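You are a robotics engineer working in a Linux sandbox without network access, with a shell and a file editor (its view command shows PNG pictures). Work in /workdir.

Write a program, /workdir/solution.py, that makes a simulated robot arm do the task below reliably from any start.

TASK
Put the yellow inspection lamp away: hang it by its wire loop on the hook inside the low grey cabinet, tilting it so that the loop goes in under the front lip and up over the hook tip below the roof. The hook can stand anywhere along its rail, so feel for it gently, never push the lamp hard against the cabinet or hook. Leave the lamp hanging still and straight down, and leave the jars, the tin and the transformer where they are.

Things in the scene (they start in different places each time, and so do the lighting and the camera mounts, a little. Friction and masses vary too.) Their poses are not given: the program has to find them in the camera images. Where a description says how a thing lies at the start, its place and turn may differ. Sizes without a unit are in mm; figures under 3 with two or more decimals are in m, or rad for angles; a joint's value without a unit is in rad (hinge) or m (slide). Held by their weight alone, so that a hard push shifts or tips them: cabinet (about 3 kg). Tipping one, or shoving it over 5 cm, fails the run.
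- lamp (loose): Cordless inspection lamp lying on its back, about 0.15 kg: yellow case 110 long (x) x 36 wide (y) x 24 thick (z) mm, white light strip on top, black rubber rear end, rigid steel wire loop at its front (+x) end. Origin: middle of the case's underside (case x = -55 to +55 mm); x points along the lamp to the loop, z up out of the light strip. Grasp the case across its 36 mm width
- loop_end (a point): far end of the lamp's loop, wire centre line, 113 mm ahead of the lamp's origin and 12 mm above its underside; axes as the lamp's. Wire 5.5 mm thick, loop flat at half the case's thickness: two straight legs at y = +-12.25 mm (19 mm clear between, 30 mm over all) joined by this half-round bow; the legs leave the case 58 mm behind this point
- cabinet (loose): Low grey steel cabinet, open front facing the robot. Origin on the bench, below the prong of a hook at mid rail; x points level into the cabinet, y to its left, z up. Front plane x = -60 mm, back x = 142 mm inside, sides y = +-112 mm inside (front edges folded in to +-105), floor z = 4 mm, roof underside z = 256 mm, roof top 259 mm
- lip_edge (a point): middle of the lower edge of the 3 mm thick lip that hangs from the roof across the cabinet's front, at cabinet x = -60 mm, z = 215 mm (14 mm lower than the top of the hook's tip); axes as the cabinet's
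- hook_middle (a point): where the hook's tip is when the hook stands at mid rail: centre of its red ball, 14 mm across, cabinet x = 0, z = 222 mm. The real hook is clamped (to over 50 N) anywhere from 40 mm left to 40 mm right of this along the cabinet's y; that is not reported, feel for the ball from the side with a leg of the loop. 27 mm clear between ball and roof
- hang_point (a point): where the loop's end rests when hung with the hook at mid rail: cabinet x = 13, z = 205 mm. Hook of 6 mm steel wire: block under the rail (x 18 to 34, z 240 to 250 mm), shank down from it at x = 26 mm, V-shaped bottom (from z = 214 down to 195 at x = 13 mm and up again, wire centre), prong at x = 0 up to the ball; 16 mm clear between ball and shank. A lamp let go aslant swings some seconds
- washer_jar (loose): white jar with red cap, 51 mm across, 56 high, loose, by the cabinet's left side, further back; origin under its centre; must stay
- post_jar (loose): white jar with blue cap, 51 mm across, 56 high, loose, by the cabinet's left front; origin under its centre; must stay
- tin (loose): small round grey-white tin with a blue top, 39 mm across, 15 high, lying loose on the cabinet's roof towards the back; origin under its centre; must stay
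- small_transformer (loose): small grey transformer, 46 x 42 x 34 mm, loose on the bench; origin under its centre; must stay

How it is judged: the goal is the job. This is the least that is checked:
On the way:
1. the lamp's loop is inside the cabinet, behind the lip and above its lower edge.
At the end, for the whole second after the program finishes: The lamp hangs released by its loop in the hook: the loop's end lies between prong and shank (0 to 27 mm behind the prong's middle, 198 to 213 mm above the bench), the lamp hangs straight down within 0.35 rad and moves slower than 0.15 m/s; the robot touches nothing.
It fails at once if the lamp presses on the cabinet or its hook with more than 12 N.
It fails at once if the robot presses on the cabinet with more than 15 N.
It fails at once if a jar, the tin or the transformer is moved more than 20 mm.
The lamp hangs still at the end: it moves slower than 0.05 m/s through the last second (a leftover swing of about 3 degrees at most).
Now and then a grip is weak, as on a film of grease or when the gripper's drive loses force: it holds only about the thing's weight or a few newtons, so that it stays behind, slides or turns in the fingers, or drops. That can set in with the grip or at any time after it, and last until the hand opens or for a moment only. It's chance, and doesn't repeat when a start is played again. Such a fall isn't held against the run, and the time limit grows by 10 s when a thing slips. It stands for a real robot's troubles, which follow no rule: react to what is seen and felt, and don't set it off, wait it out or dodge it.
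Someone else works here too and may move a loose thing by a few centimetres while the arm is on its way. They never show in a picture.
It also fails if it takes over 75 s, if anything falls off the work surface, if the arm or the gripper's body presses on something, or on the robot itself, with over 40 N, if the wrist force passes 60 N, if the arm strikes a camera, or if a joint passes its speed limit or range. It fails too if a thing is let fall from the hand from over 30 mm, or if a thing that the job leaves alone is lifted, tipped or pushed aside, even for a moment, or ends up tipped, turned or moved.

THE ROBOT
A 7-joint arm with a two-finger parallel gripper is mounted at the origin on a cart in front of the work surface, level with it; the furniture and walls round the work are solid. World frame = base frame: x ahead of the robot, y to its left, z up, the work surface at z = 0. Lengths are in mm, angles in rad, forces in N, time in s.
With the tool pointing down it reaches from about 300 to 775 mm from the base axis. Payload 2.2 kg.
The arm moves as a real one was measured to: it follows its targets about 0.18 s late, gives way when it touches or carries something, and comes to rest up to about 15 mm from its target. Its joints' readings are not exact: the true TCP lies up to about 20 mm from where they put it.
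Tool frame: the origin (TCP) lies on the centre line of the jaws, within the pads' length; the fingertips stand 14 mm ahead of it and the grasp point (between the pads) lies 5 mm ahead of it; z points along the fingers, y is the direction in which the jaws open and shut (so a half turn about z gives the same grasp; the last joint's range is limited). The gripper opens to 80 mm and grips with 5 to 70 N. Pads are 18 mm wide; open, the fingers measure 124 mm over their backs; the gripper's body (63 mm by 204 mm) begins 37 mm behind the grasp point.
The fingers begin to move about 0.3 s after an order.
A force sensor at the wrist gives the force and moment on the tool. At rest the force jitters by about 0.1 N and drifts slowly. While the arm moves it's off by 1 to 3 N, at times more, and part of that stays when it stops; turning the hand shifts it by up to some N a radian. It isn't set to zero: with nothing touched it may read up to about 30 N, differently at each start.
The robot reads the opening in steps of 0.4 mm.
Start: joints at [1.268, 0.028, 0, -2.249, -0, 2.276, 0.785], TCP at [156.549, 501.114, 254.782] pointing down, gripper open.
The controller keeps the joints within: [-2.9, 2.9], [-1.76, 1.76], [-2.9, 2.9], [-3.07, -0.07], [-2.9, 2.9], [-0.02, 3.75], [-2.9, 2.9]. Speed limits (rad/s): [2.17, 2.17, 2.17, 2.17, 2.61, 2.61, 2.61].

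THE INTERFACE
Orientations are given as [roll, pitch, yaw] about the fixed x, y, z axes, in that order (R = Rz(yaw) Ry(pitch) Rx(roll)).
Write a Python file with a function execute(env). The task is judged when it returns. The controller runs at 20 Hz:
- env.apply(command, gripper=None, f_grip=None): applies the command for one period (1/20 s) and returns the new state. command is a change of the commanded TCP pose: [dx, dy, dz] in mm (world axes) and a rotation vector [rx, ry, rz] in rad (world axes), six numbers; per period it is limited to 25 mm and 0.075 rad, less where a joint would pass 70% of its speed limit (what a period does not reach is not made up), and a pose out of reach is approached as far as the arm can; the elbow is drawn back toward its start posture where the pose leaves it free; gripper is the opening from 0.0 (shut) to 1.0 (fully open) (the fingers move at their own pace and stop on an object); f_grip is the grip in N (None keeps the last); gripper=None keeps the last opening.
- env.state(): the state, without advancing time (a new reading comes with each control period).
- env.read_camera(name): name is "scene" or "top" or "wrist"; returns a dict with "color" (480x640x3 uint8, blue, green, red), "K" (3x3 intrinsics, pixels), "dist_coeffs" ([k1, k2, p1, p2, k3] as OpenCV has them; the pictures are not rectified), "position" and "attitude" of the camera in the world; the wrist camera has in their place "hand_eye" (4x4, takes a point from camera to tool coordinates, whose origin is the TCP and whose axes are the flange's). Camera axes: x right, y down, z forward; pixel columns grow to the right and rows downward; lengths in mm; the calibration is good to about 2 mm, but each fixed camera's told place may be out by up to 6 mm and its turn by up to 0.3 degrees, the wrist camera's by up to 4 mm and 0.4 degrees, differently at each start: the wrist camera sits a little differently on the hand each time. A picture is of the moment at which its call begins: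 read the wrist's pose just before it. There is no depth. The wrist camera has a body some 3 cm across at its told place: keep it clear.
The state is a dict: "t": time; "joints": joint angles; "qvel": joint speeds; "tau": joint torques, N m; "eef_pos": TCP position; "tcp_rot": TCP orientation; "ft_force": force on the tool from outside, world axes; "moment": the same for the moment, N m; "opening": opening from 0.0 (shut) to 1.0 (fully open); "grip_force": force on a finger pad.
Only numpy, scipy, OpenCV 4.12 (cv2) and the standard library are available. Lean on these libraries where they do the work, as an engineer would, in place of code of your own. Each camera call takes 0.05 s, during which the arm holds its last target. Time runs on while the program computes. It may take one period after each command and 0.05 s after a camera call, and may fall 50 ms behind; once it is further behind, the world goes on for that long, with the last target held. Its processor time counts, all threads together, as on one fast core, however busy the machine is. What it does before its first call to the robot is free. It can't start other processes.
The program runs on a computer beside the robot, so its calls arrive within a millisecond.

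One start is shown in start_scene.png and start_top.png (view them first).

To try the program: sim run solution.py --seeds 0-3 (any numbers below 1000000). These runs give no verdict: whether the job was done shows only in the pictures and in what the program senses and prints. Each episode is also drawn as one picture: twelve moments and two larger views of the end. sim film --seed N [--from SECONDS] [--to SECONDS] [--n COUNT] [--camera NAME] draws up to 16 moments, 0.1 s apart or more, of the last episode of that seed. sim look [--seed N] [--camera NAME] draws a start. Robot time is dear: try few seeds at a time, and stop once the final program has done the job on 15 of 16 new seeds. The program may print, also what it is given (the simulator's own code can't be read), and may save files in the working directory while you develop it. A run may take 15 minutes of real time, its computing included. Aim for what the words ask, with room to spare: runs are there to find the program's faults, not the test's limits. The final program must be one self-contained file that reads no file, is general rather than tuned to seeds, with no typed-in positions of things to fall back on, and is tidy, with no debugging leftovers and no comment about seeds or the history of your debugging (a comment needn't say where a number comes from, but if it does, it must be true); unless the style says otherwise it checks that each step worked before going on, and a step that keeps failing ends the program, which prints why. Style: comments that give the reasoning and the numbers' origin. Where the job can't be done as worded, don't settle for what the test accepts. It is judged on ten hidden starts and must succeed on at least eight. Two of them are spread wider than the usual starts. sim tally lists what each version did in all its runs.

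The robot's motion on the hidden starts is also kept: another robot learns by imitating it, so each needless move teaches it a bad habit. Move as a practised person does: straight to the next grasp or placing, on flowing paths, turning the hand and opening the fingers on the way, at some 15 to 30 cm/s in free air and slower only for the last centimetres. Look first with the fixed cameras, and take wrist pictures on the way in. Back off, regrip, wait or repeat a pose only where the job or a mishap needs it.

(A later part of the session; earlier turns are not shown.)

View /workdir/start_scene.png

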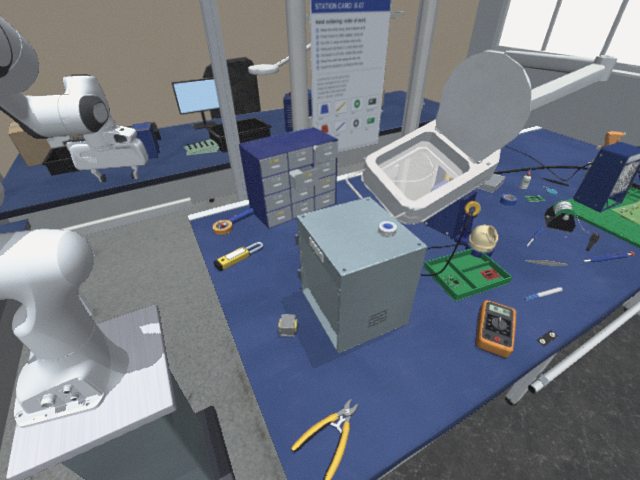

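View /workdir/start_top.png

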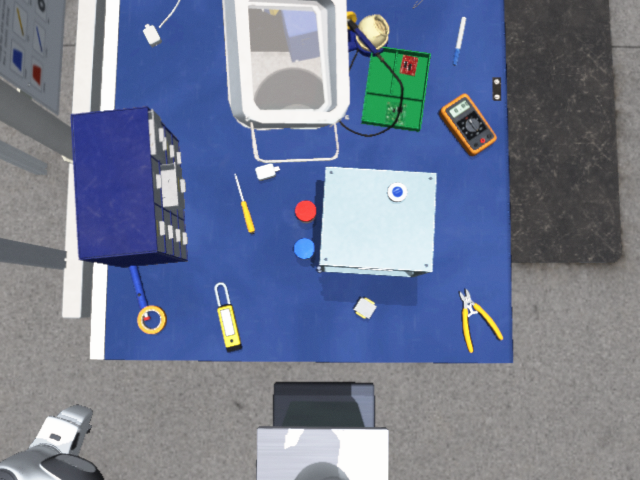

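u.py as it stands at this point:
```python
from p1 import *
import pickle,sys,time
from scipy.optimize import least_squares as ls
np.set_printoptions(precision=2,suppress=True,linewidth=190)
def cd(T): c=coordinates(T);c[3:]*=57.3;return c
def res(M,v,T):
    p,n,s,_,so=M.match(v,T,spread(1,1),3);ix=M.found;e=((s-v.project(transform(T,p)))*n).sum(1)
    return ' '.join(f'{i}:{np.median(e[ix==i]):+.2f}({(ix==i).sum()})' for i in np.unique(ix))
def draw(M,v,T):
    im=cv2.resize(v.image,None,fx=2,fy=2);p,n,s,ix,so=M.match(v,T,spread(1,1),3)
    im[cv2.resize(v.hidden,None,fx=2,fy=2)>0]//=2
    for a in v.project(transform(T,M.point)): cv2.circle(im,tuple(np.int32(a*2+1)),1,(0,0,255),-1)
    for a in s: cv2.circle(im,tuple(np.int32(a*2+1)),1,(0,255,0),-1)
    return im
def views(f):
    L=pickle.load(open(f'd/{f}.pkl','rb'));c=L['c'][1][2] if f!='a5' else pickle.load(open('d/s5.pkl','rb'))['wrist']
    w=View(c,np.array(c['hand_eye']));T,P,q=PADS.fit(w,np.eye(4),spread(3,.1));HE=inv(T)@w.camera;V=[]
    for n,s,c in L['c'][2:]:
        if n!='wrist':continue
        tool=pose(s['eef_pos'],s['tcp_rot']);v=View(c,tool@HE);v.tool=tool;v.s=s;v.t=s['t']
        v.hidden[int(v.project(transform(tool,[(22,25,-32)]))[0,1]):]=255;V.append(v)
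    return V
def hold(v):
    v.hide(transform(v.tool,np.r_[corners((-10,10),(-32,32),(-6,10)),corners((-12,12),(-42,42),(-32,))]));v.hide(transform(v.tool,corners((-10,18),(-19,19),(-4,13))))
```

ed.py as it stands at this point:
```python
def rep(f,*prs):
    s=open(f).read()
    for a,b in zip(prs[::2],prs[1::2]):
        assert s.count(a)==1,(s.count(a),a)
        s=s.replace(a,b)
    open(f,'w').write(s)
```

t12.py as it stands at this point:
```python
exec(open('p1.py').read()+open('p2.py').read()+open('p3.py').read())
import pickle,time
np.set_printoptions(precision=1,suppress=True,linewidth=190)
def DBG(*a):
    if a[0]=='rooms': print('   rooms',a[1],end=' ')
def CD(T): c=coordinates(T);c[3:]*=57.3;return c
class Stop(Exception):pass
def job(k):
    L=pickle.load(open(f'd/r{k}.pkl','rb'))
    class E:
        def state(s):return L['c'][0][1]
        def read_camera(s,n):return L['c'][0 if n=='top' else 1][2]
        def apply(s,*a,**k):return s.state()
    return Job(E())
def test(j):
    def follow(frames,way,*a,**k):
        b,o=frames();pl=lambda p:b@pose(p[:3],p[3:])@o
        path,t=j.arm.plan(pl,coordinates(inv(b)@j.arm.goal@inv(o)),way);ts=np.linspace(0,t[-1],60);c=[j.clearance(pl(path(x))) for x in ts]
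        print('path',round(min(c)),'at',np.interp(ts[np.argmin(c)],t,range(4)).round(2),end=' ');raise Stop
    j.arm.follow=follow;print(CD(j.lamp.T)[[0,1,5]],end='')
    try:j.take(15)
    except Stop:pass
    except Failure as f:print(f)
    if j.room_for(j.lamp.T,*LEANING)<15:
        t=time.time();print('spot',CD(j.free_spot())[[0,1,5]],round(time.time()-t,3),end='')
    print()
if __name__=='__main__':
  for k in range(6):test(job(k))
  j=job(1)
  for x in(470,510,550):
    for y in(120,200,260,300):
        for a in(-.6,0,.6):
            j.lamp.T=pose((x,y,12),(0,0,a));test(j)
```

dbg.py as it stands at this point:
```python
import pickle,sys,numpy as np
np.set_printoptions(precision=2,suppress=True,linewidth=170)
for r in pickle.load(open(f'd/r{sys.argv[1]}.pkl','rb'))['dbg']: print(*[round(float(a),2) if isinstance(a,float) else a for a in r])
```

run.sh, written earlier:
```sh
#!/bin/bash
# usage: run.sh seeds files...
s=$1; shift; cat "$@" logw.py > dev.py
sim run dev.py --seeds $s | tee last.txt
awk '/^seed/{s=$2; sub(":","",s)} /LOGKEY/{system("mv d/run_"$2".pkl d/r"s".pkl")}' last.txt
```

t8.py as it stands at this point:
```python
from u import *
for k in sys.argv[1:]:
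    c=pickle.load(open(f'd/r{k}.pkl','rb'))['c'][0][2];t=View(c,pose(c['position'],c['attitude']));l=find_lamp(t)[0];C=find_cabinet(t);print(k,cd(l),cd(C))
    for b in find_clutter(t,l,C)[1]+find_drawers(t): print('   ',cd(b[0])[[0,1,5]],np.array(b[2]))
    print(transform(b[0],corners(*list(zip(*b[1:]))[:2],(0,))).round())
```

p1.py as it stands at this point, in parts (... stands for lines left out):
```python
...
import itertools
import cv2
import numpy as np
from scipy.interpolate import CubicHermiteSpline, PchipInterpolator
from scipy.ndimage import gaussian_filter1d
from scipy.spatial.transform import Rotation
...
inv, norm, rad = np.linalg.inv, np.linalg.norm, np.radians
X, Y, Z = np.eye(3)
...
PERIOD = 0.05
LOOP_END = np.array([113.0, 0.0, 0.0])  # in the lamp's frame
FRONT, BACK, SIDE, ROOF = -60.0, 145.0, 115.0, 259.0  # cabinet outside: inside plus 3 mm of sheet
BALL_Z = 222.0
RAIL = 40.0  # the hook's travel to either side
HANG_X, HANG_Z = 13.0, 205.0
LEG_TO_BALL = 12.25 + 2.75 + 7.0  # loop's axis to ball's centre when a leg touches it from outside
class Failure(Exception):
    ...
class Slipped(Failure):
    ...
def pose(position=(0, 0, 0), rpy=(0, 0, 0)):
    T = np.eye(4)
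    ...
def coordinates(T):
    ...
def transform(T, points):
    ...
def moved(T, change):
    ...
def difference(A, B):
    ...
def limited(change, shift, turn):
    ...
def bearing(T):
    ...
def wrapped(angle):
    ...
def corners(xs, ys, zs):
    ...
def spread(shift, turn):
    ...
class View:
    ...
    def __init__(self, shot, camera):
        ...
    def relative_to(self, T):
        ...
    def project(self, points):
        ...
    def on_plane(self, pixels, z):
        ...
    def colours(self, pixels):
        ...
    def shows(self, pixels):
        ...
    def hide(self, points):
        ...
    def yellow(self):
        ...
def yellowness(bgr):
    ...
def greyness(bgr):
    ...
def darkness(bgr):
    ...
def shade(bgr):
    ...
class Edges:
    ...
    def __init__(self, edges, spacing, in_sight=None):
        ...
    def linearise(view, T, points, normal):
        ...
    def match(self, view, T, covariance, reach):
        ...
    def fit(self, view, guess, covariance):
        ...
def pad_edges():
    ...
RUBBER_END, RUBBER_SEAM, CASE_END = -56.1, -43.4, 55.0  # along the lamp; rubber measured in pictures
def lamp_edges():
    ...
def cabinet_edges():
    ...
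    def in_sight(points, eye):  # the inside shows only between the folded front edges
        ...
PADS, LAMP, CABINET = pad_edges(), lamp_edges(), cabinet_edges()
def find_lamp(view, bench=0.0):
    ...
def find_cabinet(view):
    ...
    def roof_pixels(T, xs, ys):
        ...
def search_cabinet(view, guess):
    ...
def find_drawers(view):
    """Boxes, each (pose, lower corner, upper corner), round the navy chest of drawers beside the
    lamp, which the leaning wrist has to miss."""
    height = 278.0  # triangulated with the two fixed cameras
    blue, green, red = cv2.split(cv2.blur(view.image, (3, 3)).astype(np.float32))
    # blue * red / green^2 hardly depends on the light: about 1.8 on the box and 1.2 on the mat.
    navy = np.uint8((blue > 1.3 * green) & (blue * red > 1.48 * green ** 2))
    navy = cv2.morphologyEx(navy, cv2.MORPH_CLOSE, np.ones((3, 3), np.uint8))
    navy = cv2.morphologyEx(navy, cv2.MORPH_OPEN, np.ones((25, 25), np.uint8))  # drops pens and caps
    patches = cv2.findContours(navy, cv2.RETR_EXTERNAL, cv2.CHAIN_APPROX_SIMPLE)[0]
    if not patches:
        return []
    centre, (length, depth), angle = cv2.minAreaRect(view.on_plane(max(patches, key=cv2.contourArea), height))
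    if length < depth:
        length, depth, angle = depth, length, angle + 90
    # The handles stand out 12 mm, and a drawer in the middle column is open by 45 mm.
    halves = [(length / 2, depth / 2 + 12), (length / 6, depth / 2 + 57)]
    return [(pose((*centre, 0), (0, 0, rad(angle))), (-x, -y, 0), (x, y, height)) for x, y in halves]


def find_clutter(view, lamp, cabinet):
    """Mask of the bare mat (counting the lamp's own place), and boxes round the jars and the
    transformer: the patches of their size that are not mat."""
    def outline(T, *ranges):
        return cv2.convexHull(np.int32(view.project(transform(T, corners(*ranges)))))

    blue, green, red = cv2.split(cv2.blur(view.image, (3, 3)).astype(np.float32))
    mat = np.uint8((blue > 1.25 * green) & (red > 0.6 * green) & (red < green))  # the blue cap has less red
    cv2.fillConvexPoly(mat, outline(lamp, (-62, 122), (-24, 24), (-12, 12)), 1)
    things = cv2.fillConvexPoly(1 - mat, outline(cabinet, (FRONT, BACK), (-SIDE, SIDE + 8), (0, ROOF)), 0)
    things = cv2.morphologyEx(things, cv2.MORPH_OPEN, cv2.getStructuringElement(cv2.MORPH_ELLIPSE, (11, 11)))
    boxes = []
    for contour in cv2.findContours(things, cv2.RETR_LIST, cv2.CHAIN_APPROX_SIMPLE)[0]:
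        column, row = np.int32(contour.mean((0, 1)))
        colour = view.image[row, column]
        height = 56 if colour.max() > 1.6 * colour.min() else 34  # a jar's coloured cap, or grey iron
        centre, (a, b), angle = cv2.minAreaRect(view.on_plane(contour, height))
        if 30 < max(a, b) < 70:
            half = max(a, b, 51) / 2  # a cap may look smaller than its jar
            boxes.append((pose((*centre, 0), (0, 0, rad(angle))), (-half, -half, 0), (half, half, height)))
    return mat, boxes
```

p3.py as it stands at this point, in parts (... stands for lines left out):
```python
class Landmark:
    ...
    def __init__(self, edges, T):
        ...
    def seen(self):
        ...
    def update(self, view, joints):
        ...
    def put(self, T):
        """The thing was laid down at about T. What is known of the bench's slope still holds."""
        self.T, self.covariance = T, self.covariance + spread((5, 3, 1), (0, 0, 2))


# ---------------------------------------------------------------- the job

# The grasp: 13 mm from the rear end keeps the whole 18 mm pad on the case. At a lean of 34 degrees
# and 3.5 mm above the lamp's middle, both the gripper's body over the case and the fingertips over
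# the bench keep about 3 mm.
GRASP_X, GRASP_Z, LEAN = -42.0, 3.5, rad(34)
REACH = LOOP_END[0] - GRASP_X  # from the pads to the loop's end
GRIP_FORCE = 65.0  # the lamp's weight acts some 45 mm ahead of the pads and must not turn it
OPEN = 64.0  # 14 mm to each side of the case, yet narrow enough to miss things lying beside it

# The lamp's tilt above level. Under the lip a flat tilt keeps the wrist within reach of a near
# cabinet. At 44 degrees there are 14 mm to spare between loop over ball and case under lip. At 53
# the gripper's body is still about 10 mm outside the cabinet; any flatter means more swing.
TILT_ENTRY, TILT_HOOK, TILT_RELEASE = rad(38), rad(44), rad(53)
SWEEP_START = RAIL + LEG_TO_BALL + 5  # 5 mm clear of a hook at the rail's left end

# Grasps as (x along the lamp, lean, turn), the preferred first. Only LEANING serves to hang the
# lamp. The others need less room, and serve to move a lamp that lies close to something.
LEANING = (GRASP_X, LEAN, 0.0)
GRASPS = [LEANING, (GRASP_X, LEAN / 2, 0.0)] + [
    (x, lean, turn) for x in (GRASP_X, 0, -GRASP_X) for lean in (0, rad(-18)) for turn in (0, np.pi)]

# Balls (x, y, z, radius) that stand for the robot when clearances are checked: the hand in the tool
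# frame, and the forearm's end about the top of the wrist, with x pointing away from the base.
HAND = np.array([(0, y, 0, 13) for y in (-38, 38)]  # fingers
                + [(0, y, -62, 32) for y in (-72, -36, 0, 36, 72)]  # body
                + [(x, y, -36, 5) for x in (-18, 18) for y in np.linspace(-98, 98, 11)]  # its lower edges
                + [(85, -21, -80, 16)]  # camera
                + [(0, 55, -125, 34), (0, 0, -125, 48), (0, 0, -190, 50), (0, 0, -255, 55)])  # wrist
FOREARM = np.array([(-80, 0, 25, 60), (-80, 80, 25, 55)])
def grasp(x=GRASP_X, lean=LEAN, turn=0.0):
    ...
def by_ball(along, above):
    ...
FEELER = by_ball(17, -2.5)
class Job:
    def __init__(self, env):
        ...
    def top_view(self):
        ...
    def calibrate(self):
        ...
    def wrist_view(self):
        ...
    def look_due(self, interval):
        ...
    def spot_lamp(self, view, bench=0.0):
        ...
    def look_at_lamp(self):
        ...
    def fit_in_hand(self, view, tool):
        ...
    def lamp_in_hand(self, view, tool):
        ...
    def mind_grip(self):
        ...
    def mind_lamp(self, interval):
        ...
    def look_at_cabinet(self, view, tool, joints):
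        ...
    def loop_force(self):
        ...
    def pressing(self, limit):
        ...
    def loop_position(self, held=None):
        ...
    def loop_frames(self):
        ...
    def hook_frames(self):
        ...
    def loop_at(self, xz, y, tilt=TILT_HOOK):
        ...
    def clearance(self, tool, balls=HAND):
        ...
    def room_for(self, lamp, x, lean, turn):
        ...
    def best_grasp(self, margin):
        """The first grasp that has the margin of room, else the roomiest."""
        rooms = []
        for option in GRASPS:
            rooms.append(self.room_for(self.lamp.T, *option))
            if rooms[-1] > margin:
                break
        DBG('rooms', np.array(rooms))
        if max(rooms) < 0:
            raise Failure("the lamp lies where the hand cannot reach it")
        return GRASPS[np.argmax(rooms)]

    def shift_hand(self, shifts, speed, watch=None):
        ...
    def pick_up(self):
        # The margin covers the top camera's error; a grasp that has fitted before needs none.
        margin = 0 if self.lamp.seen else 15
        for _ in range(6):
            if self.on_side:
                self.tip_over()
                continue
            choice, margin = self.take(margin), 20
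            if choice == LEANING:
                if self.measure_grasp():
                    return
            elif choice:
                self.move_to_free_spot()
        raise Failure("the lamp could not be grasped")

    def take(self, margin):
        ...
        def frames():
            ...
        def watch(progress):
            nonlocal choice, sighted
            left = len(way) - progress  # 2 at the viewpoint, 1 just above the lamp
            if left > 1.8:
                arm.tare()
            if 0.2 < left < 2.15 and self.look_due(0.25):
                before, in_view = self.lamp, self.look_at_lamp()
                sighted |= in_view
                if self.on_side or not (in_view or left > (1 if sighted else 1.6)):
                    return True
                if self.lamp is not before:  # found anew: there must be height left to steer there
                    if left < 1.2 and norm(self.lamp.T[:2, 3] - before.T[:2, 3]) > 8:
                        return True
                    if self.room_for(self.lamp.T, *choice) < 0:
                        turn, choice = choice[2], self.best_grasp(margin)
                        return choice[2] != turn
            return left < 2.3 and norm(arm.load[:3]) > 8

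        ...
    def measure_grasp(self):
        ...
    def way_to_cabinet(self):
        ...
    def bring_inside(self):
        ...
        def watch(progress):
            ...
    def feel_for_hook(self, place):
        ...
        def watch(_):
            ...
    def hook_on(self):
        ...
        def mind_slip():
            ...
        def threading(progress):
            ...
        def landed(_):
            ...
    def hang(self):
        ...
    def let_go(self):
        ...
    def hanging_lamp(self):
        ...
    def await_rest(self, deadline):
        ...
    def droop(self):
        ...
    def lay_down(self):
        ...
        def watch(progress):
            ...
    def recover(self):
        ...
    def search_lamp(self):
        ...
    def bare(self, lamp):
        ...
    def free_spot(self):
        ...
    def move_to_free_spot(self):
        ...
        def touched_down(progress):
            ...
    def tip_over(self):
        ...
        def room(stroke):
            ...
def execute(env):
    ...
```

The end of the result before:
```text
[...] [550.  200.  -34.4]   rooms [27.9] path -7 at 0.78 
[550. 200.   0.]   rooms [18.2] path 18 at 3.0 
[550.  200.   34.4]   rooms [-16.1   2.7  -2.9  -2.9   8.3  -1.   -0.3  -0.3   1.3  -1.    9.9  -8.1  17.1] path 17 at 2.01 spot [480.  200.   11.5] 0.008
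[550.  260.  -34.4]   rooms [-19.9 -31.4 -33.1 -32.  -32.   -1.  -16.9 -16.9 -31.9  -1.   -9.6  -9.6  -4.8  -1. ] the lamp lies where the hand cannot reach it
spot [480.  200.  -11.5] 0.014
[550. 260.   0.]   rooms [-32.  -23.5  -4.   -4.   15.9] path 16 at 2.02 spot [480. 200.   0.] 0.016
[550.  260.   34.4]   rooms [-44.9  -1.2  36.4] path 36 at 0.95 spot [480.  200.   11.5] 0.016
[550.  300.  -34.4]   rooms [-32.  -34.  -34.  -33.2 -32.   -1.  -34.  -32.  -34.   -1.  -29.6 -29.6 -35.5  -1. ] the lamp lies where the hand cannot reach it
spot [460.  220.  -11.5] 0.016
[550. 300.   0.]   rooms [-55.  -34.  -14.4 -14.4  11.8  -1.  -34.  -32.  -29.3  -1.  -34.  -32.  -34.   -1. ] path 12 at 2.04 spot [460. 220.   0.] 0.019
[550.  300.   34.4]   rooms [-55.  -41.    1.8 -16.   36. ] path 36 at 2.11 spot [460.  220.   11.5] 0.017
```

```bash
cd /workdir; cat > t13.py <<'E'
from u import *
I=[]
for k in (0,1,3,4):
    c=pickle.load(open(f'd/r{k}.pkl','rb'))['c'][0][2];t=View(c,pose(c['position'],c['attitude']));print(c['position'])
    im=cv2.resize(t.image,None,fx=4,fy=4,interpolation=cv2.INTER_CUBIC);im=np.uint8(255*(im/255)**.6)
    T,lo,hi=find_drawers(t)[0];lo=np.add(lo,(0,12,0));hi=np.subtract(hi,(0,12,0))
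    for z in (0,278):
        p=t.project(transform(T,corners((lo[0],hi[0]),(lo[1],hi[1]),(z,))))[[0,1,3,2]]
        cv2.polylines(im,[np.int32(p*4+1.5)],True,(0,0,255) if z else (0,255,0),1)
    I.append(im[360:1160,240:840])
cv2.imwrite('a.png',np.hstack(I[:3]))
E
python3 t13.py; python3 - <<'E'
import cv2,pickle,numpy as np
I=[cv2.resize(pickle.load(open(f'/workdir/d/s{k}.pkl','rb'))['scene']['color'][110:250,220:360],None,fx=6,fy=6,interpolation=cv2.INTER_CUBIC) for k in(0,3)]
cv2.imwrite('/workdir/b.png',np.hstack(I))
E
```

View /workdir/a.png

View /workdir/b.png

```text
[ 487.55   20.59 1477.23]
[ 487.33    9.9  1472.74]
[ 488.85    1.95 1496.53]
[ 489.52    8.11 1469.34]
```

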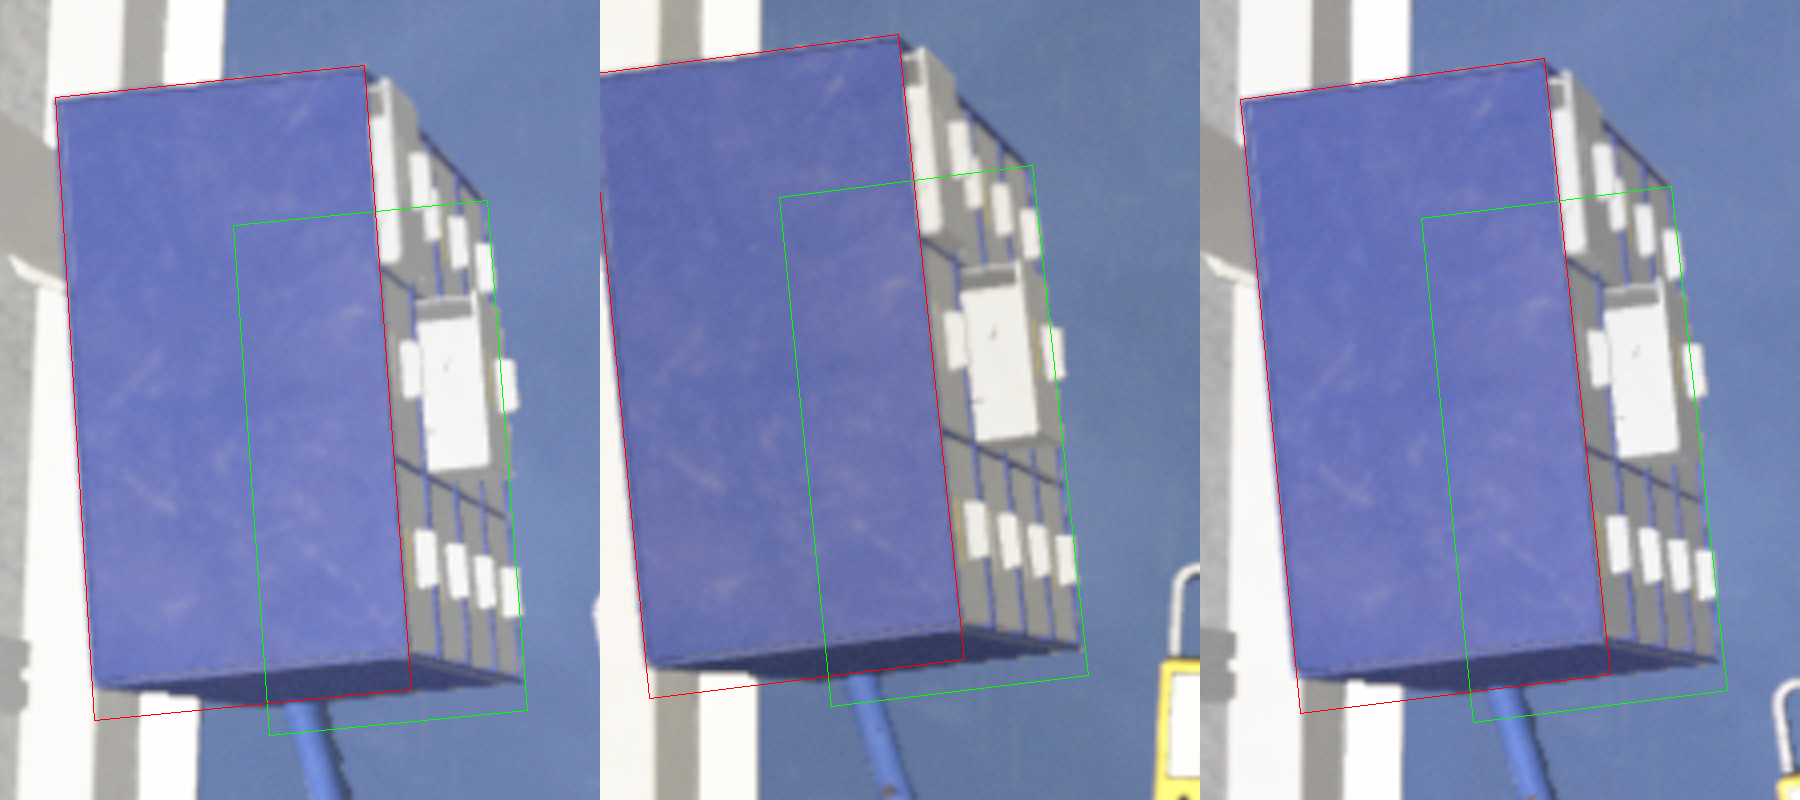

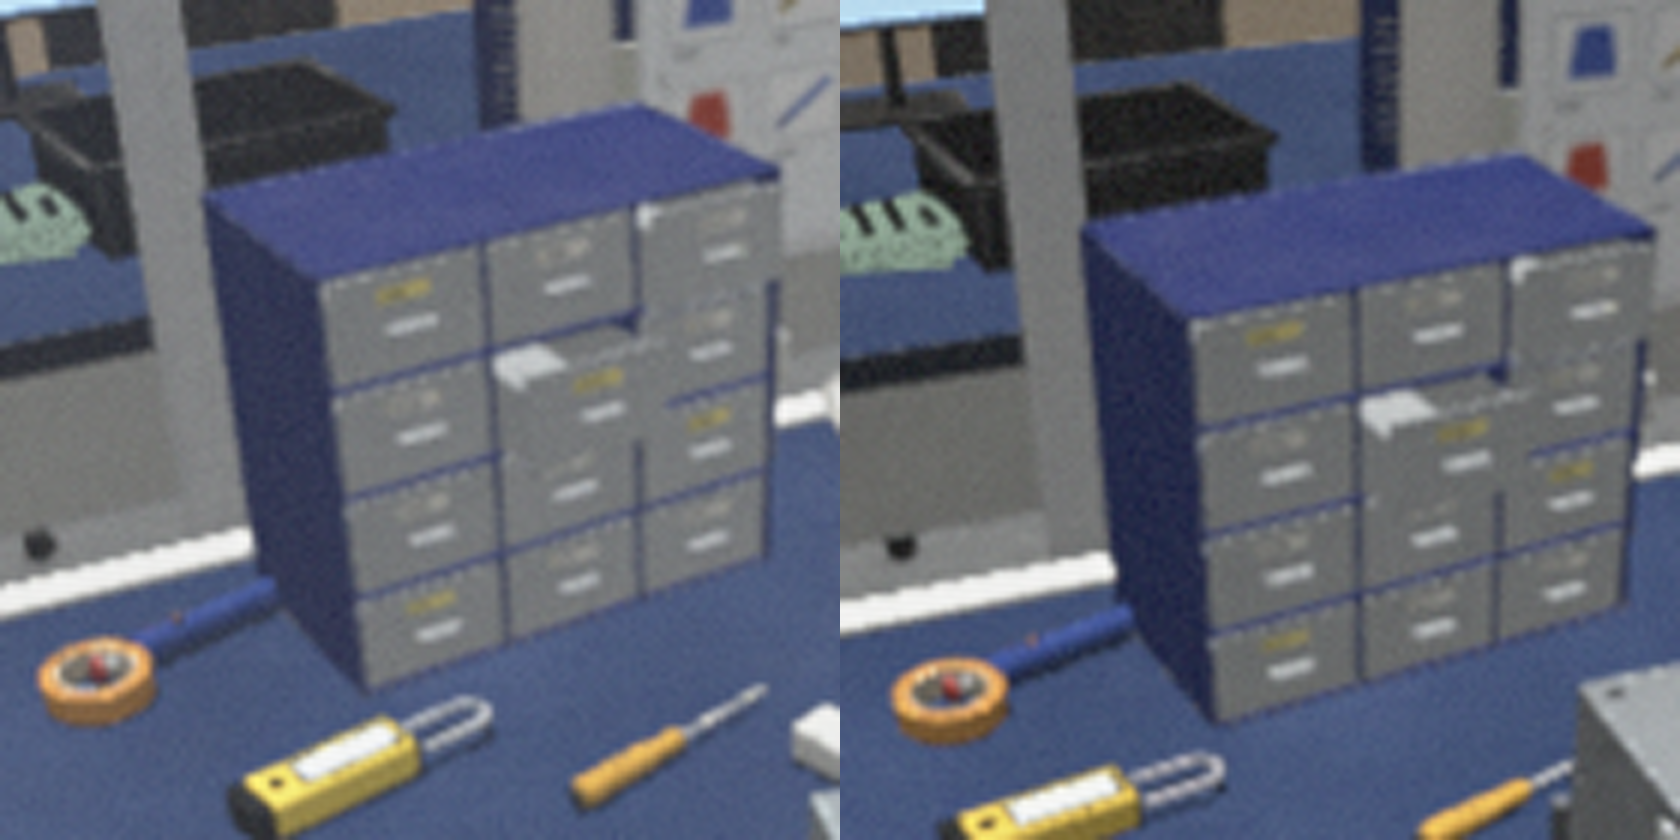

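```bash
cd /workdir; cat >> ed.py <<'E'
def between(f,a,b,new):
    s=open(f).read();i=s.index(a);j=s.index(b,i);open(f,'w').write(s[:i]+new+s[j:])
E
python3 - <<'E'
from ed import *
rep('p1.py',"    height = 278.0  # triangulated with the two fixed cameras","    length, height = 304.0, 278.0  # measured with the two fixed cameras")
between('p1.py',"    centre, (length, depth), angle = cv2.minAreaRect(view.on_plane(max(patches","def find_clutter",'''    centre, (extent, depth), angle = cv2.minAreaRect(view.on_plane(max(patches, key=cv2.contourArea), height))
    if extent < depth:
        extent, depth, angle = depth, extent, angle - 90
    # The patch takes in the wall that faces the robot, so the length counts from the far end.
    chest = pose((*centre, 0), rad(angle) * Z) @ pose((extent - length) / 2 * X)
    # Its body, the handles, and the open drawer in the middle column.
    halves = [(length / 2, depth / 2), (0.4 * length, depth / 2 + 12), (length / 6, depth / 2 + 55)]
    return [(chest, (-x, -y, 0), (x, y, height)) for x, y in halves]


''')
rep('p3.py',"[(0, 55, -125, 34), (0, 0, -125, 48), (0, 0, -190, 50), (0, 0, -255, 55)])  # wrist","[(0, 58, -125, 32)] + [(0, 0, z, 46) for z in (-125, -175, -220, -262)])  # wrist",
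"margin = 0 if self.lamp.seen else 15","margin = -8 if self.lamp.seen else 8","*choice) < 0:","*choice) < -8:  # less may be the readings' error",
"if max(rooms) < 0:","if max(rooms) < min(margin, 0):")
E
sed -i 's/take(15)/take(8)/; s/LEANING)<15/LEANING)<8/' t12.py; python3 t12.py; cat > t14.py <<'E'
from t12 import *
for k in (0,1,3,4):
    j=job(k);L=pickle.load(open(f'd/r{k}.pkl','rb'));S=[s for s in L['s'] if s['t']<8]
    off=[r[2] for r in L['dbg'] if r[1]=='lamp'][3][:3]-j.lamp.T[:3,3]
    if k==3: off=np.array([10,2,9])
    j.clutter=j.clutter[-3:]
    print(k,off,[(round(s['t'],1),round(j.clearance(pose(np.array(s['eef_pos'])-off,s['tcp_rot']))),round(norm(np.subtract(s['ft_force'],S[45]['ft_force'])))) for s in S[50:110:3]])
E
python3 t14.py
```

```text
[506.6 253.1  13.1]   rooms [ 6.2 32.6] path 33 at 3.0 spot [500.  220.   11.5] 0.007
[487.5 275.3  -3.5]   rooms [ 1.5 27.4] path 27 at 3.0 spot [460.  260.   -3.5] 0.007
[489.5 138.8 -14.4]   rooms [106.] path 106 at 3.0 
[429.9 265.2   8.4]   rooms [ 7.5 34.2] path 34 at 3.0 spot [420.  240.    8.4] 0.004
[433.5 245.6  42. ]   rooms [-3.6 66.4] path 66 at 3.0 spot [440.  240.   11.5] 0.001
[523.3 123.9 -21.9]   rooms [104.7] path 80 at 0.72 
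[470.  120.  -34.4]   rooms [-7.2 63.7] path 64 at 3.0 spot [460.  140.  -11.5] 0.003
[470. 120.   0.]   rooms [44.5] path 45 at 3.0 
[470.  120.   34.4]   rooms [48.9] path 49 at 3.0 
[470.  200.  -34.4]   rooms [61.] path 61 at 1.9 
[470. 200.   0.]   rooms [67.7] path 68 at 3.0 
[470.  200.   34.4]   rooms [31.8] path 32 at 3.0 
[470.  260.  -34.4]   rooms [18.6] path 19 at 3.0 
[470. 260.   0.]   rooms [26.] path 26 at 3.0 
[470.  260.   34.4]   rooms [-23.4  36.1] path 36 at 3.0 spot [460.  240.   11.5] 0.003
[470.  300.  -34.4]   rooms [-4.2 20.6] path 21 at 3.0 spot [460.  260.  -11.5] 0.007
[470. 300.   0.]   rooms [-11.3   5.2   8.6] path 9 at 3.0 spot [460. 260.   0.] 0.007
[470.  300.   34.4]   rooms [-46.   11.9] path 12 at 3.0 spot [460.  240.   11.5] 0.01
[510.  120.  -34.4]   rooms [-17.5  37.3] path 37 at 3.0 spot [500.  160.  -11.5] 0.004
[510. 120.   0.]   rooms [37.2] path 37 at 3.0 
[510.  120.   34.4]   rooms [10.2] path 10 at 3.0 
[510.  200.  -34.4]   rooms [40.5] path 37 at 0.89 
[510. 200.   0.]   rooms [53.3] path 53 at 3.0 
[510.  200.   34.4]   rooms [22.6] path 23 at 3.0 
[510.  260.  -34.4]   rooms [-10.3  -8.5   1.3   1.3  11.7] path 12 at 2.01 spot [480.  240.  -11.5] 0.005
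[510. 260.   0.]   rooms [-4.3 21.2] path 21 at 3.0 spot [480. 240.   0.] 0.007
[510.  260.   34.4]   rooms [-31.3  17.8] path 18 at 3.0 spot [500.  220.   11.5] 0.01
[510.  300.  -34.4]   rooms [-27.8 -19.2  -2.8  -2.8   7.6  -1.  -31.3 -31.3 -15.5  -1.  -32.  -32.  -32.   -1. ] path 8 at 2.03 spot [460.  260.  -11.5] 0.011
[510. 300.   0.]   rooms [-21.2  -2.7  14.3] path 14 at 3.0 spot [460. 260.   0.] 0.012
[510.  300.   34.4]   rooms [-46.  -19.9  32.5] path 33 at 3.0 spot [460.  240.   11.5] 0.013
[550.  120.  -34.4]   rooms [-20.7  25. ] path 25 at 3.0 spot [540.  160.  -11.5] 0.002
[550. 120.   0.]   rooms [10.2] path 10 at 3.0 
[550.  120.   34.4]   rooms [-17.  -10.5  -5.   -5.    5.   -1.   -5.5  -5.5 -10.4  -1.   -5.5  -5.5  -8.8  -1. ] path 5 at 2.05 spot [500.  120.   11.5] 0.004
[550.  200.  -34.4]   rooms [29.6] path 14 at 0.81 
[550. 200.   0.]   rooms [18.2] path 18 at 3.0 
[550.  200.   34.4]   rooms [-2.7  2.7 -2.9 -2.9  8.3] path 8 at 3.0 spot [500.  220.   11.5] 0.005
[550.  260.  -34.4]   rooms [-19.9 -19.4 -32.  -32.  -19.1  -1.  -16.9 -16.9 -20.6  -1.   -1.2  -1.2  -4.9  -1. ] the lamp lies where the hand cannot reach it
spot [480.  240.  -11.5] 0.009
[550. 260.   0.]   rooms [-18.8  -6.2  14.4] path 14 at 1.03 spot [480. 240.   0.] 0.011
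[550.  260.   34.4]   rooms [-27.4   7.8  46.5] path 47 at 3.0 spot [500.  220.   11.5] 0.01
[550.  300.  -34.4]   rooms [-32.  -32.  -32.  -32.  -23.2  -1.  -32.  -32.  -32.   -1.  -29.6 -29.6 -32.   -1. ] the lamp lies where the hand cannot reach it
spot [480.  240.  -11.5] 0.01
[550. 300.   0.]   rooms [-43.9 -26.5   9.9] path 10 at 1.06 spot [480. 240.   0.] 0.013
[550.  300.   34.4]   rooms [-46.  -31.6  30.5] path 30 at 0.95 spot [500.  220.   11.5] 0.013
0 [ 9.5 -2.2  9.2] [(2.7, 63, 0), (2.9, 49, 2), (3.1, 42, 2), (3.2, 38, 3), (3.5, 30, 4), (3.6, 10, 1), (3.9, 0, 2), (4.0, 0, 2), (4.2, 1, 3), (4.3, 2, 2), (4.5, 3, 2), (4.7, 3, 2), (4.8, 4, 2), (5.0, 4, 2), (5.1, 4, 2), (5.3, 4, 4), (5.5, 3, 2), (5.7, 1, 1), (5.8, 0, 2), (6.0, 2, 4)]
1 [18.2 -8.8  9.4] [(2.8, 37, 2), (3.0, 29, 2), (3.1, 20, 2), (3.4, 11, 6), (3.5, 10, 6), (3.7, 9, 8), (3.9, 9, 9), (4.0, 9, 7), (4.2, 9, 15), (4.3, 10, 16), (4.5, 12, 11), (4.7, 13, 1), (4.9, 15, 2), (5.1, 19, 2), (5.2, 15, 3), (5.5, 11, 5), (5.7, 10, 7), (5.8, 9, 9), (6.0, 9, 10), (6.2, 9, 11)]
3 [10  2  9] [(2.8, 109, 2), (2.9, 99, 3), (3.1, 85, 2), (3.3, 59, 2), (3.5, 26, 2), (3.6, 13, 2), (3.9, 8, 2), (4.0, 8, 1), (4.2, 9, 2), (4.3, 9, 2), (4.5, 9, 2), (4.7, 9, 2), (4.8, 9, 2), (5.0, 9, 2), (5.2, 9, 2), (5.3, 9, 2), (5.5, 8, 2), (5.6, 9, 2), (5.8, 9, 2), (5.9, 8, 2)]
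4 [16.7 -0.2  7.2] [(2.6, 156, 3), (2.8, 143, 2), (3.0, 128, 2), (3.2, 119, 2), (3.4, 110, 2), (3.5, 97, 2), (3.8, 81, 3), (4.0, 48, 2), (4.1, 19, 1), (4.3, 4, 1), (4.5, 0, 1), (4.7, 0, 1), (4.8, 0, 2), (5.0, -1, 2), (5.2, -1, 2), (5.3, -1, 2), (5.5, -1, 2), (5.6, -1, 3), (5.8, -1, 1), (6.0, -2, 2)]
```

```bash
cd /workdir; python3 - <<'E'
from ed import *
rep('p3.py',"[(0, 58, -125, 32)] + [(0, 0, z, 46) for z in (-125, -175, -220, -262)])  # wrist","[(x, 78, -122, 27) for x in (-14, 14)]  # the knob on the last link\n                + [(0, 0, z, 46) for z in (-125, -175, -220, -258)])  # wrist")
E
sed -i "s/if s\['t'\]<8\]/if s['t']<20]/; s/S\[50:110:3\]/S[60:(250 if k==0 else 110):4]/" t14.py; python3 t14.py; python3 t12.py | head -6
```

```text
0 [ 9.5 -2.2  9.2] [(3.4, 29, 3), (3.6, 15, 1), (3.9, 0, 2), (4.1, 1, 2), (4.3, 2, 2), (4.5, 3, 2), (4.7, 4, 2), (4.9, 4, 2), (5.1, 4, 2), (5.3, 4, 3), (5.6, 2, 1), (5.8, 1, 2), (6.0, 1, 3), (6.2, 3, 2), (6.5, 3, 2), (6.7, 2, 2), (6.8, 2, 2), (7.0, 2, 2), (7.2, 1, 1), (7.5, -1, 1), (7.7, 1, 2), (7.8, 11, 3), (8.1, 23, 1), (8.2, 39, 3), (8.4, 52, 3), (8.8, 57, 2), (8.9, 57, 3), (9.2, 58, 3), (9.3, 66, 2), (9.6, 79, 2), (9.8, 97, 3), (9.9, 116, 1), (10.2, 131, 1), (10.3, 147, 3), (10.6, 162, 3), (10.8, 175, 4), (10.9, 185, 3), (11.2, 191, 2), (11.4, 189, 2), (11.6, 173, 3), (11.8, 143, 3), (12.0, 112, 3), (12.2, 83, 4), (12.4, 60, 1), (12.7, 46, 2), (12.9, 40, 1), (13.2, 32, 2), (13.4, 7, 2)]
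1 [18.2 -8.8  9.4] [(3.4, 2, 5), (3.6, 1, 7), (3.9, 1, 9), (4.1, 1, 8), (4.3, 1, 16), (4.5, 3, 11), (4.8, 3, 4), (5.0, 6, 2), (5.2, 3, 3), (5.5, 1, 6), (5.8, 1, 8), (6.0, 1, 10), (6.2, 0, 12)]
3 [10  2  9] [(3.4, 52, 2), (3.6, 16, 2), (3.9, 9, 2), (4.1, 10, 1), (4.3, 10, 2), (4.5, 10, 2), (4.7, 11, 2), (4.9, 10, 2), (5.2, 10, 2), (5.3, 10, 1), (5.5, 10, 2), (5.8, 10, 2), (6.0, 9, 2)]
4 [16.7 -0.2  7.2] [(3.2, 116, 2), (3.5, 100, 2), (3.8, 81, 3), (4.0, 36, 1), (4.2, 8, 1), (4.5, 2, 1), (4.8, 2, 2), (5.0, 2, 2), (5.2, 1, 2), (5.3, 1, 2), (5.5, 1, 3), (5.8, 1, 1), (6.0, 0, 3)]
[506.6 253.1  13.1]   rooms [ 6.5 33.2] path 33 at 3.0 spot [480.  220.   11.5] 0.011
[487.5 275.3  -3.5]   rooms [-7.6 24.1] path 24 at 3.0 spot [460.  240.   -3.5] 0.011
[489.5 138.8 -14.4]   rooms [105.8] path 106 at 1.84 
[429.9 265.2   8.4]   rooms [8.7] path 9 at 3.0 
[433.5 245.6  42. ]   rooms [-1.4 67.6] path 68 at 3.0 spot [440.  240.   11.5] 0.001
[523.3 123.9 -21.9]   rooms [103.] path 80 at 0.72
```

```bash
cd /workdir; ./run.sh 0-1 p1.py p2.py p3.py; python3 summ.py 0 1
```

```text
seed 0: ran (34.0 s)
  peaks (forces smoothed over 0.04 s; joint_speed as a share of its limit): {'wrist_N': 2.94, 'joint_speed': 0.62}
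  printed:
    The lamp hangs still on the hook.
    LOGKEY 487550
seed 1: ran (33.62 s, 0.07 s of it while the program computed)
  peaks (forces smoothed over 0.04 s; joint_speed as a share of its limit): {'wrist_N': 3.22, 'joint_speed': 0.61}
  printed:
    The lamp hangs still on the hook.
    LOGKEY 487327
seed 0 drawn, picture: /workdir/pics/film_21_0.png
seed 1 drawn, picture: /workdir/pics/film_21_1.png
2 run
== 0
  rooms 0.1 [ 6.5 33.2]
  rooms 6.9 [41.7]
  grasp 8.7 [-0.1  0.   0.4 -0.   0.1  0. ] [ 0.1  0.1 -0.2  0.   0.1 -0. ] pads [-0.7  1.2 -1.5] 0.97 lamp sup [0.96, 0.93, 0.94, 0.95, 0.96, 1.0, 0.99, 1.0, 1.0, 1.0]
  cab [ 605.2 -298.1   15.6   -0.8   -1.6  -13.2] err at lip [ 2.5  2.8 -1. ] z at lip 201.7 sup min [0.78, 0.79, 0.79] held max 0.6
  in t 8.8-13.5 F [0.6 0.6 0.4]  feel t 13.6-14.8 F [0.1 1.4 0.1] pre 0.05 xz [ 13.  230.8] [ 14.3 231.9]  over t 14.8-18.7 F [0.3 1.8 0.4] late [0.3 1.4 0.4] ball 7.5 max [ 18.  241.9]  seat t 18.8-19.7 F [0.5 0.2 0.9]
  hook [28.0] seat True False [ 13.3  27.9 206.8] [ 13.2  27.8 206.7] 28.0 end (array([ 4.6, 24.1], dtype=float32), array([2.5, 0.5], dtype=float32))
  q [-0.67, -0.06, -0.3, -2.66, -0.08, 2.05, -2.74] [1.27, 0.65, 0.22, -1.96, 0.17, 3.11, 0.79]
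== 1
  rooms 0.1 [-7.6 24.1]
  rooms 6.6 [30.3]
  grasp 8.4 [ 0.1 -0.   0.1 -0.   0.1  0. ] [ 0.5 -0.1 -0.3  0.   0.1 -0. ] pads [-0.2 -2.8 -1.1] 0.9 lamp sup [0.83, 0.89, 0.97, 0.95, 0.94, 0.96, 0.88, 0.98, 1.0, 1.0]
  cab [ 668.9 -100.3   14.9   -1.    -1.6    5.4] err at lip [ 5.1  1.3 -2.8] z at lip 200.5 sup min [0.9, 0.91, 0.92] held max 0.8
  in t 8.4-12.5 F [0.9 0.6 0.6]  feel t 12.6-15.6 F [0.1 1.3 0.1] pre 0.08 xz [ 12.9 230.7] [ 14.4 232.4]  over t 15.7-19.5 F [0.2 2.1 0.4] late [0.2 1.7 0.4] ball 7.3 max [ 18.4 242.2]  seat t 19.6-20.6 F [0.6 0.1 1.2]
  hook [-13.2] seat True False [ 13.3 -13.2 206.5] [ 13.3 -13.2 206.5] -13.2 end (array([  3.4, -16.2], dtype=float32), array([3. , 1.4], dtype=float32))
  q [-0.61, -0.09, -0.24, -2.71, -0.02, 2.13, -2.82] [1.27, 0.62, 0.39, -2.02, 0.24, 3.09, 0.79]
```

View /workdir/pics/film_21_1.png

```bash
cd /workdir; python3 dbg.py 1 | grep -E "over|seat" | awk 'NR%2==1' | cut -c1-120; python3 dbg.py 1 | grep -E "lamp|closed"; python3 dbg.py 1 | grep -E "cab" | head -14
```

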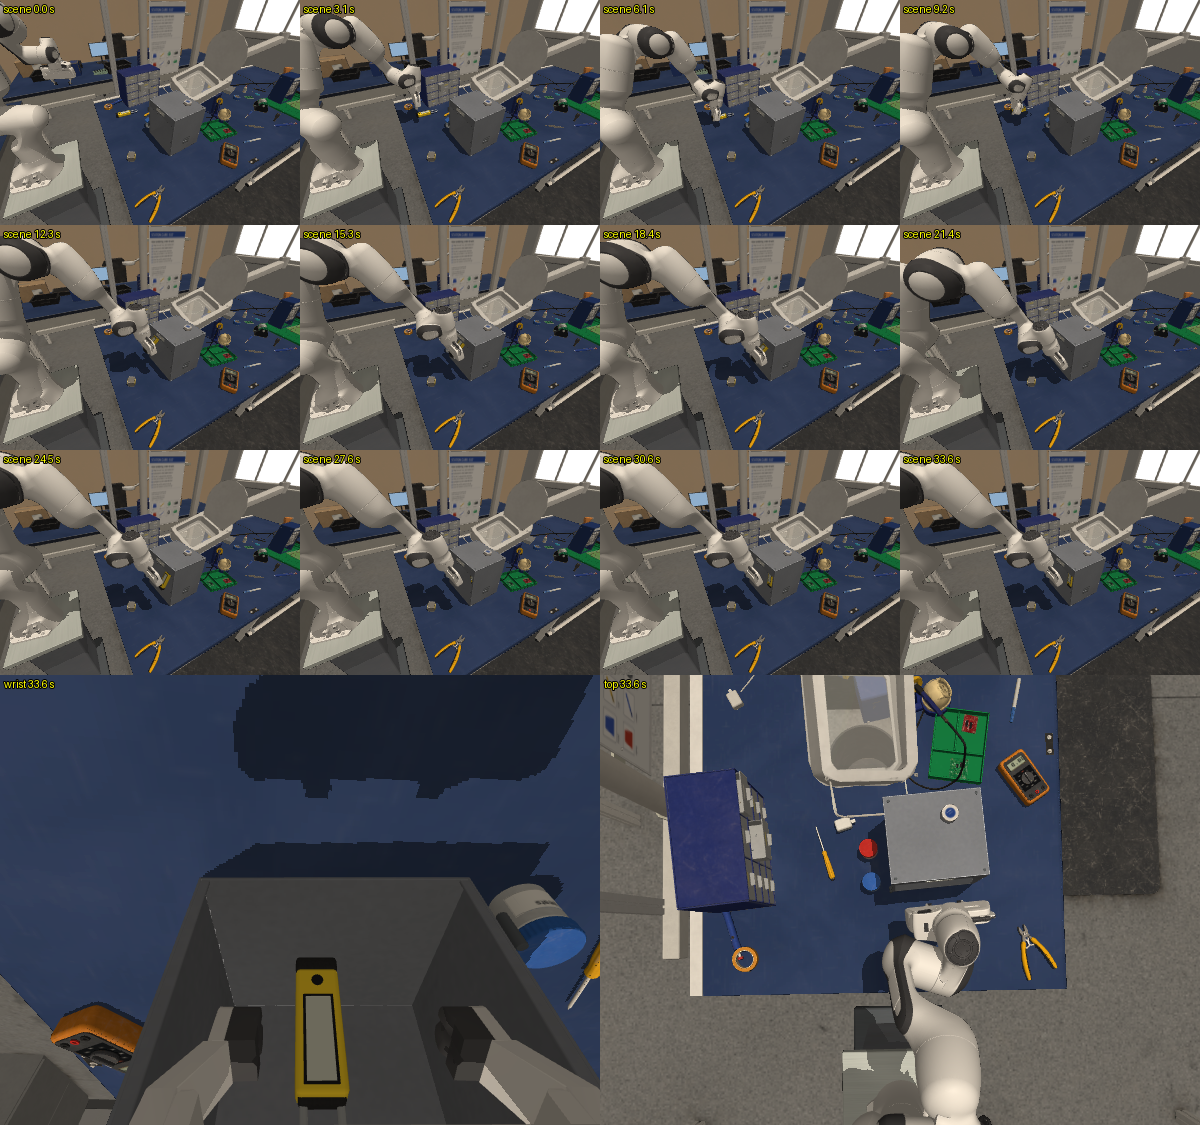

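```text
15.65 TR over 0.2 [ 14.55   8.86 232.05] [0.01 1.16 0.02] [-0.59  0.12  0.16]
15.75 TR over 0.5 [ 14.6    9.13 231.92] [0.04 0.12 0.06] [-3.27  0.74  0.27]
15.9 TR over 0.8 [ 14.71   9.1  232.01] [0.01 0.29 0.02] [-8.05  1.82  0.2 ]
16.0 TR over 1.1 [ 14.71   9.25 231.97] [ 0.06 -0.02  0.08] [-11.45   1.31   0.38]
16.1 TR over 1.4 [ 13.8    9.37 230.8 ] [ 0.1  -0.02  0.13] [-14.6   -0.65   2.29]
16.25 TR over 1.8 [  9.64   8.16 226.66] [-0.06  0.69 -0.08] [-14.88  -2.64   7.79]
16.35 TR over 2.1 [  6.56   7.43 225.88] [-0.01  1.97 -0.  ] [-12.61  -4.34   9.59]
16.45 TR over 2.3 [  3.44   7.42 227.46] [-0.21  1.92 -0.27] [-8.77 -8.05  9.12]
16.55 TR over 2.5 [  0.57   4.97 230.95] [-0.15  1.22 -0.19] [ -4.91 -10.32   6.74]
16.7 TR over 2.7 [ -2.46  -5.68 237.63] [ 0.05 -0.13  0.06] [-1.01 -5.1   1.03]
16.8 TR over 2.9 [ -4.03 -11.5  239.32] [-0.09 -0.35 -0.12] [ 1.34 -1.44 -0.27]
16.9 TR over 3.2 [ -4.84 -13.68 239.29] [-0.13 -0.28 -0.17] [ 3.24  0.8  -0.26]
17.05 TR over 3.4 [ -3.81 -11.36 239.74] [-0.08  0.01 -0.11] [ 5.18 -1.34 -0.67]
17.15 TR over 3.7 [ -3.48 -10.07 239.74] [-0.03  0.14 -0.04] [ 7.   -2.47 -1.16]
17.25 TR over 3.9 [ -3.27 -10.76 240.1 ] [-0.14 -0.06 -0.19] [ 8.75 -1.64 -2.06]
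17.35 TR over 4.1 [ -2.24 -11.81 241.23] [-0.09 -0.08 -0.12] [ 9.41 -0.57 -3.85]
17.5 TR over 4.4 [  0.63 -11.97 242.21] [-0.02 -0.06 -0.02] [ 8.82 -0.51 -6.14]
17.6 TR over 4.6 [  2.7  -11.87 240.97] [-0.03 -0.02 -0.04] [ 8.46 -0.65 -6.23]
17.7 TR over 4.8 [  4.92 -12.01 238.34] [-0.04 -0.05 -0.06] [ 7.53 -0.57 -5.14]
17.85 TR over 5.1 [  8.46 -12.42 234.31] [ 0.01 -0.09  0.02] [ 4.84 -0.29 -3.31]
17.95 TR over 5.3 [ 10.19 -12.71 232.47] [ 0.02 -0.07  0.02] [ 3.6  -0.17 -3.99]
18.05 TR over 5.5 [ 11.3  -12.72 230.92] [ 0.03 -0.1   0.04] [ 2.92 -0.28 -5.36]
18.15 TR over 5.7 [ 11.81 -12.67 228.63] [ 0.01 -0.03  0.01] [ 2.73 -0.36 -5.85]
18.3 TR over 6.0 [ 12.54 -12.77 224.24] [-0.04 -0.04 -0.05] [ 2.2  -0.34 -3.97]
18.4 TR over 6.1 [ 13.15 -13.   222.16] [ 0.04 -0.06  0.05] [ 1.48 -0.13 -3.16]
18.5 TR over 6.2 [ 13.63 -12.98 220.45] [-0.01 -0.03 -0.02] [ 0.86 -0.18 -2.64]
18.65 TR over 6.3 [ 14.58 -12.33 218.7 ] [0.   0.04 0.  ] [-0.15 -1.13 -2.24]
18.75 TR over 6.4 [ 15.31 -11.92 217.96] [-0.07  0.01 -0.1 ] [-1.06 -1.52 -2.52]
18.85 TR over 6.5 [ 16.25 -12.3  217.5 ] [-0.02  0.   -0.03] [-2.25 -1.2  -3.  ]
18.95 TR over 6.6 [ 17.02 -13.1  216.26] [0. 0. 0.] [-3.33 -0.46 -2.59]
19.1 TR over 6.7 [ 17.87 -14.69 213.47] [-0.24 -0.03 -0.38] [-4.49  0.99 -0.59]
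19.2 TR over 6.8 [ 18.28 -14.71 212.67] [-0.12  0.02 -0.19] [-5.15  1.01 -0.32]
19.3 TR over 6.9 [ 18.21 -14.89 212.56] [-0.01  0.   -0.01] [-5.24  1.21 -0.56]
19.45 TR over 7.0 [ 16.97 -15.59 211.87] [-0.1   0.01 -0.18] [-3.95  2.06  0.19]
19.55 TR seat [ 15.99 -15.54 211.27] [-0.06  0.   -0.11] [-3.06  2.11  0.72]
19.65 TR seat [ 15.52 -14.84 211.68] [-0.07  0.05 -0.12] [-2.51  1.45  0.07]
19.75 TR seat [ 15.5  -14.05 212.26] [0.   0.04 0.  ] [-2.39  0.64 -1.01]
19.85 TR seat [ 15.27 -13.82 212.23] [ 0.01 -0.01  0.01] [-2.13  0.42 -1.69]
19.95 TR seat [ 14.61 -14.08 211.7 ] [-0.03 -0.01 -0.06] [-1.49  0.72 -2.04]
20.05 TR seat [ 14.   -14.13 210.99] [-0.04 -0.04 -0.08] [-0.9   0.83 -2.35]
20.15 TR seat [ 13.77 -13.85 210.09] [-0.02 -0.04 -0.05] [-0.65  0.56 -2.58]
20.25 TR seat [ 13.65 -13.56 208.95] [0.   0.05 0.01] [-0.51  0.28 -2.65]
20.35 TR seat [ 13.42 -13.43 207.64] [-0.03  0.01 -0.06] [-0.28  0.18 -2.61]
20.45 TR seat [ 13.29 -13.31 206.84] [0.46 0.07 0.87] [-0.15  0.05 -3.09]
20.55 TR seat [ 13.31 -13.18 206.7 ] [0.62 0.11 1.18] [-0.13 -0.11 -4.2 ]
2.3 lamp [503.03 271.34  26.42  -0.11  -0.83  -2.72] 0.83 [1.14 0.23 1.34]
2.55 lamp [503.68 270.2   25.53   0.17  -0.9   -2.65] 0.89 [0.6  0.1  0.76]
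2.8 lamp [504.07 269.24  24.98  -0.25  -0.89  -2.58] 0.97 [0.38 0.08 0.6 ]
3.05 lamp [504.05 268.98  24.19  -0.31  -0.96  -2.57] 0.95 [0.4  0.08 0.55]
3.3 lamp [504.45 268.48  22.77  -0.43  -1.13  -2.58] 0.94 [0.33 0.09 0.59]
3.55 lamp [504.28 267.96  22.07  -0.59  -1.29  -2.58] 0.96 [0.26 0.1  0.51]
3.8 lamp [503.91 267.59  22.25  -0.67  -1.41  -2.59] 0.88 [0.26 0.1  0.48]
4.8 closed (-42.0, np.float64(0.29670597283903605), 0.0) 35.39 [-0.07  0.23  0.81  0.04  0.07 -0.02]
6.65 lamp [460.9  241.19  19.85  -0.76  -1.58  -4.03] 0.98 [0.24 0.23 0.54]
6.9 lamp [460.9  241.14  19.87  -0.8   -1.68  -4.07] 1.0 [0.2  0.18 0.48]
7.15 lamp [461.08 240.74  19.55  -0.82  -1.72  -4.09] 1.0 [0.29 0.21 0.7 ]
8.35 closed (-42.0, np.float64(0.5934119456780721), 0.0) 35.39 [-0.05  0.29 -0.79  0.03 -0.07  0.  ]
10.15 cab [668.24 -91.02  17.86  -0.43   0.01   5.33] 0.98 [6.74 6.63 5.08]
10.4 cab [671.49 -94.93  15.48  -0.8   -0.55   4.96] 0.97 [6.2  5.09 4.68]
10.65 cab [673.55 -97.9   13.23  -0.87  -0.91   4.94] 1.0 [5.73 3.94 4.29]
10.9 cab [674.01 -99.03  12.12  -0.95  -0.95   4.91] 1.0 [5.82 3.51 4.09]
11.15 cab [673.39 -99.71  11.88  -1.    -1.02   4.93] 1.0 [5.88 3.55 4.15]
11.4 cab [671.   -99.47  13.28  -1.    -1.22   5.04] 1.0 [5.38 3.66 4.04]
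11.65 cab [669.76 -99.27  14.19  -0.96  -1.35   5.22] 0.99 [4.91 3.66 3.95]
11.9 cab [668.79 -99.34  14.86  -1.01  -1.5    5.37] 1.0 [0.36 0.26 0.41]
12.15 cab [668.86 -99.86  14.94  -1.02  -1.55   5.4 ] 1.0 [0.23 0.15 0.31]
12.4 cab [ 668.93 -100.35   14.94   -1.03   -1.58    5.43] 0.96 [0.19 0.13 0.22]
13.0 cab [ 668.89 -100.73   14.93   -1.04   -1.6     5.43] 0.94 [0.18 0.13 0.21]
13.6 cab [ 668.61 -101.04   14.72   -1.06   -1.6     5.43] 0.95 [0.17 0.12 0.2 ]
14.2 cab [ 668.33 -101.36   14.6    -1.11   -1.62    5.44] 0.93 [0.15 0.1  0.18]
14.8 cab [ 667.98 -101.76   14.25   -1.16   -1.6     5.44] 0.93 [0.15 0.09 0.17]
```

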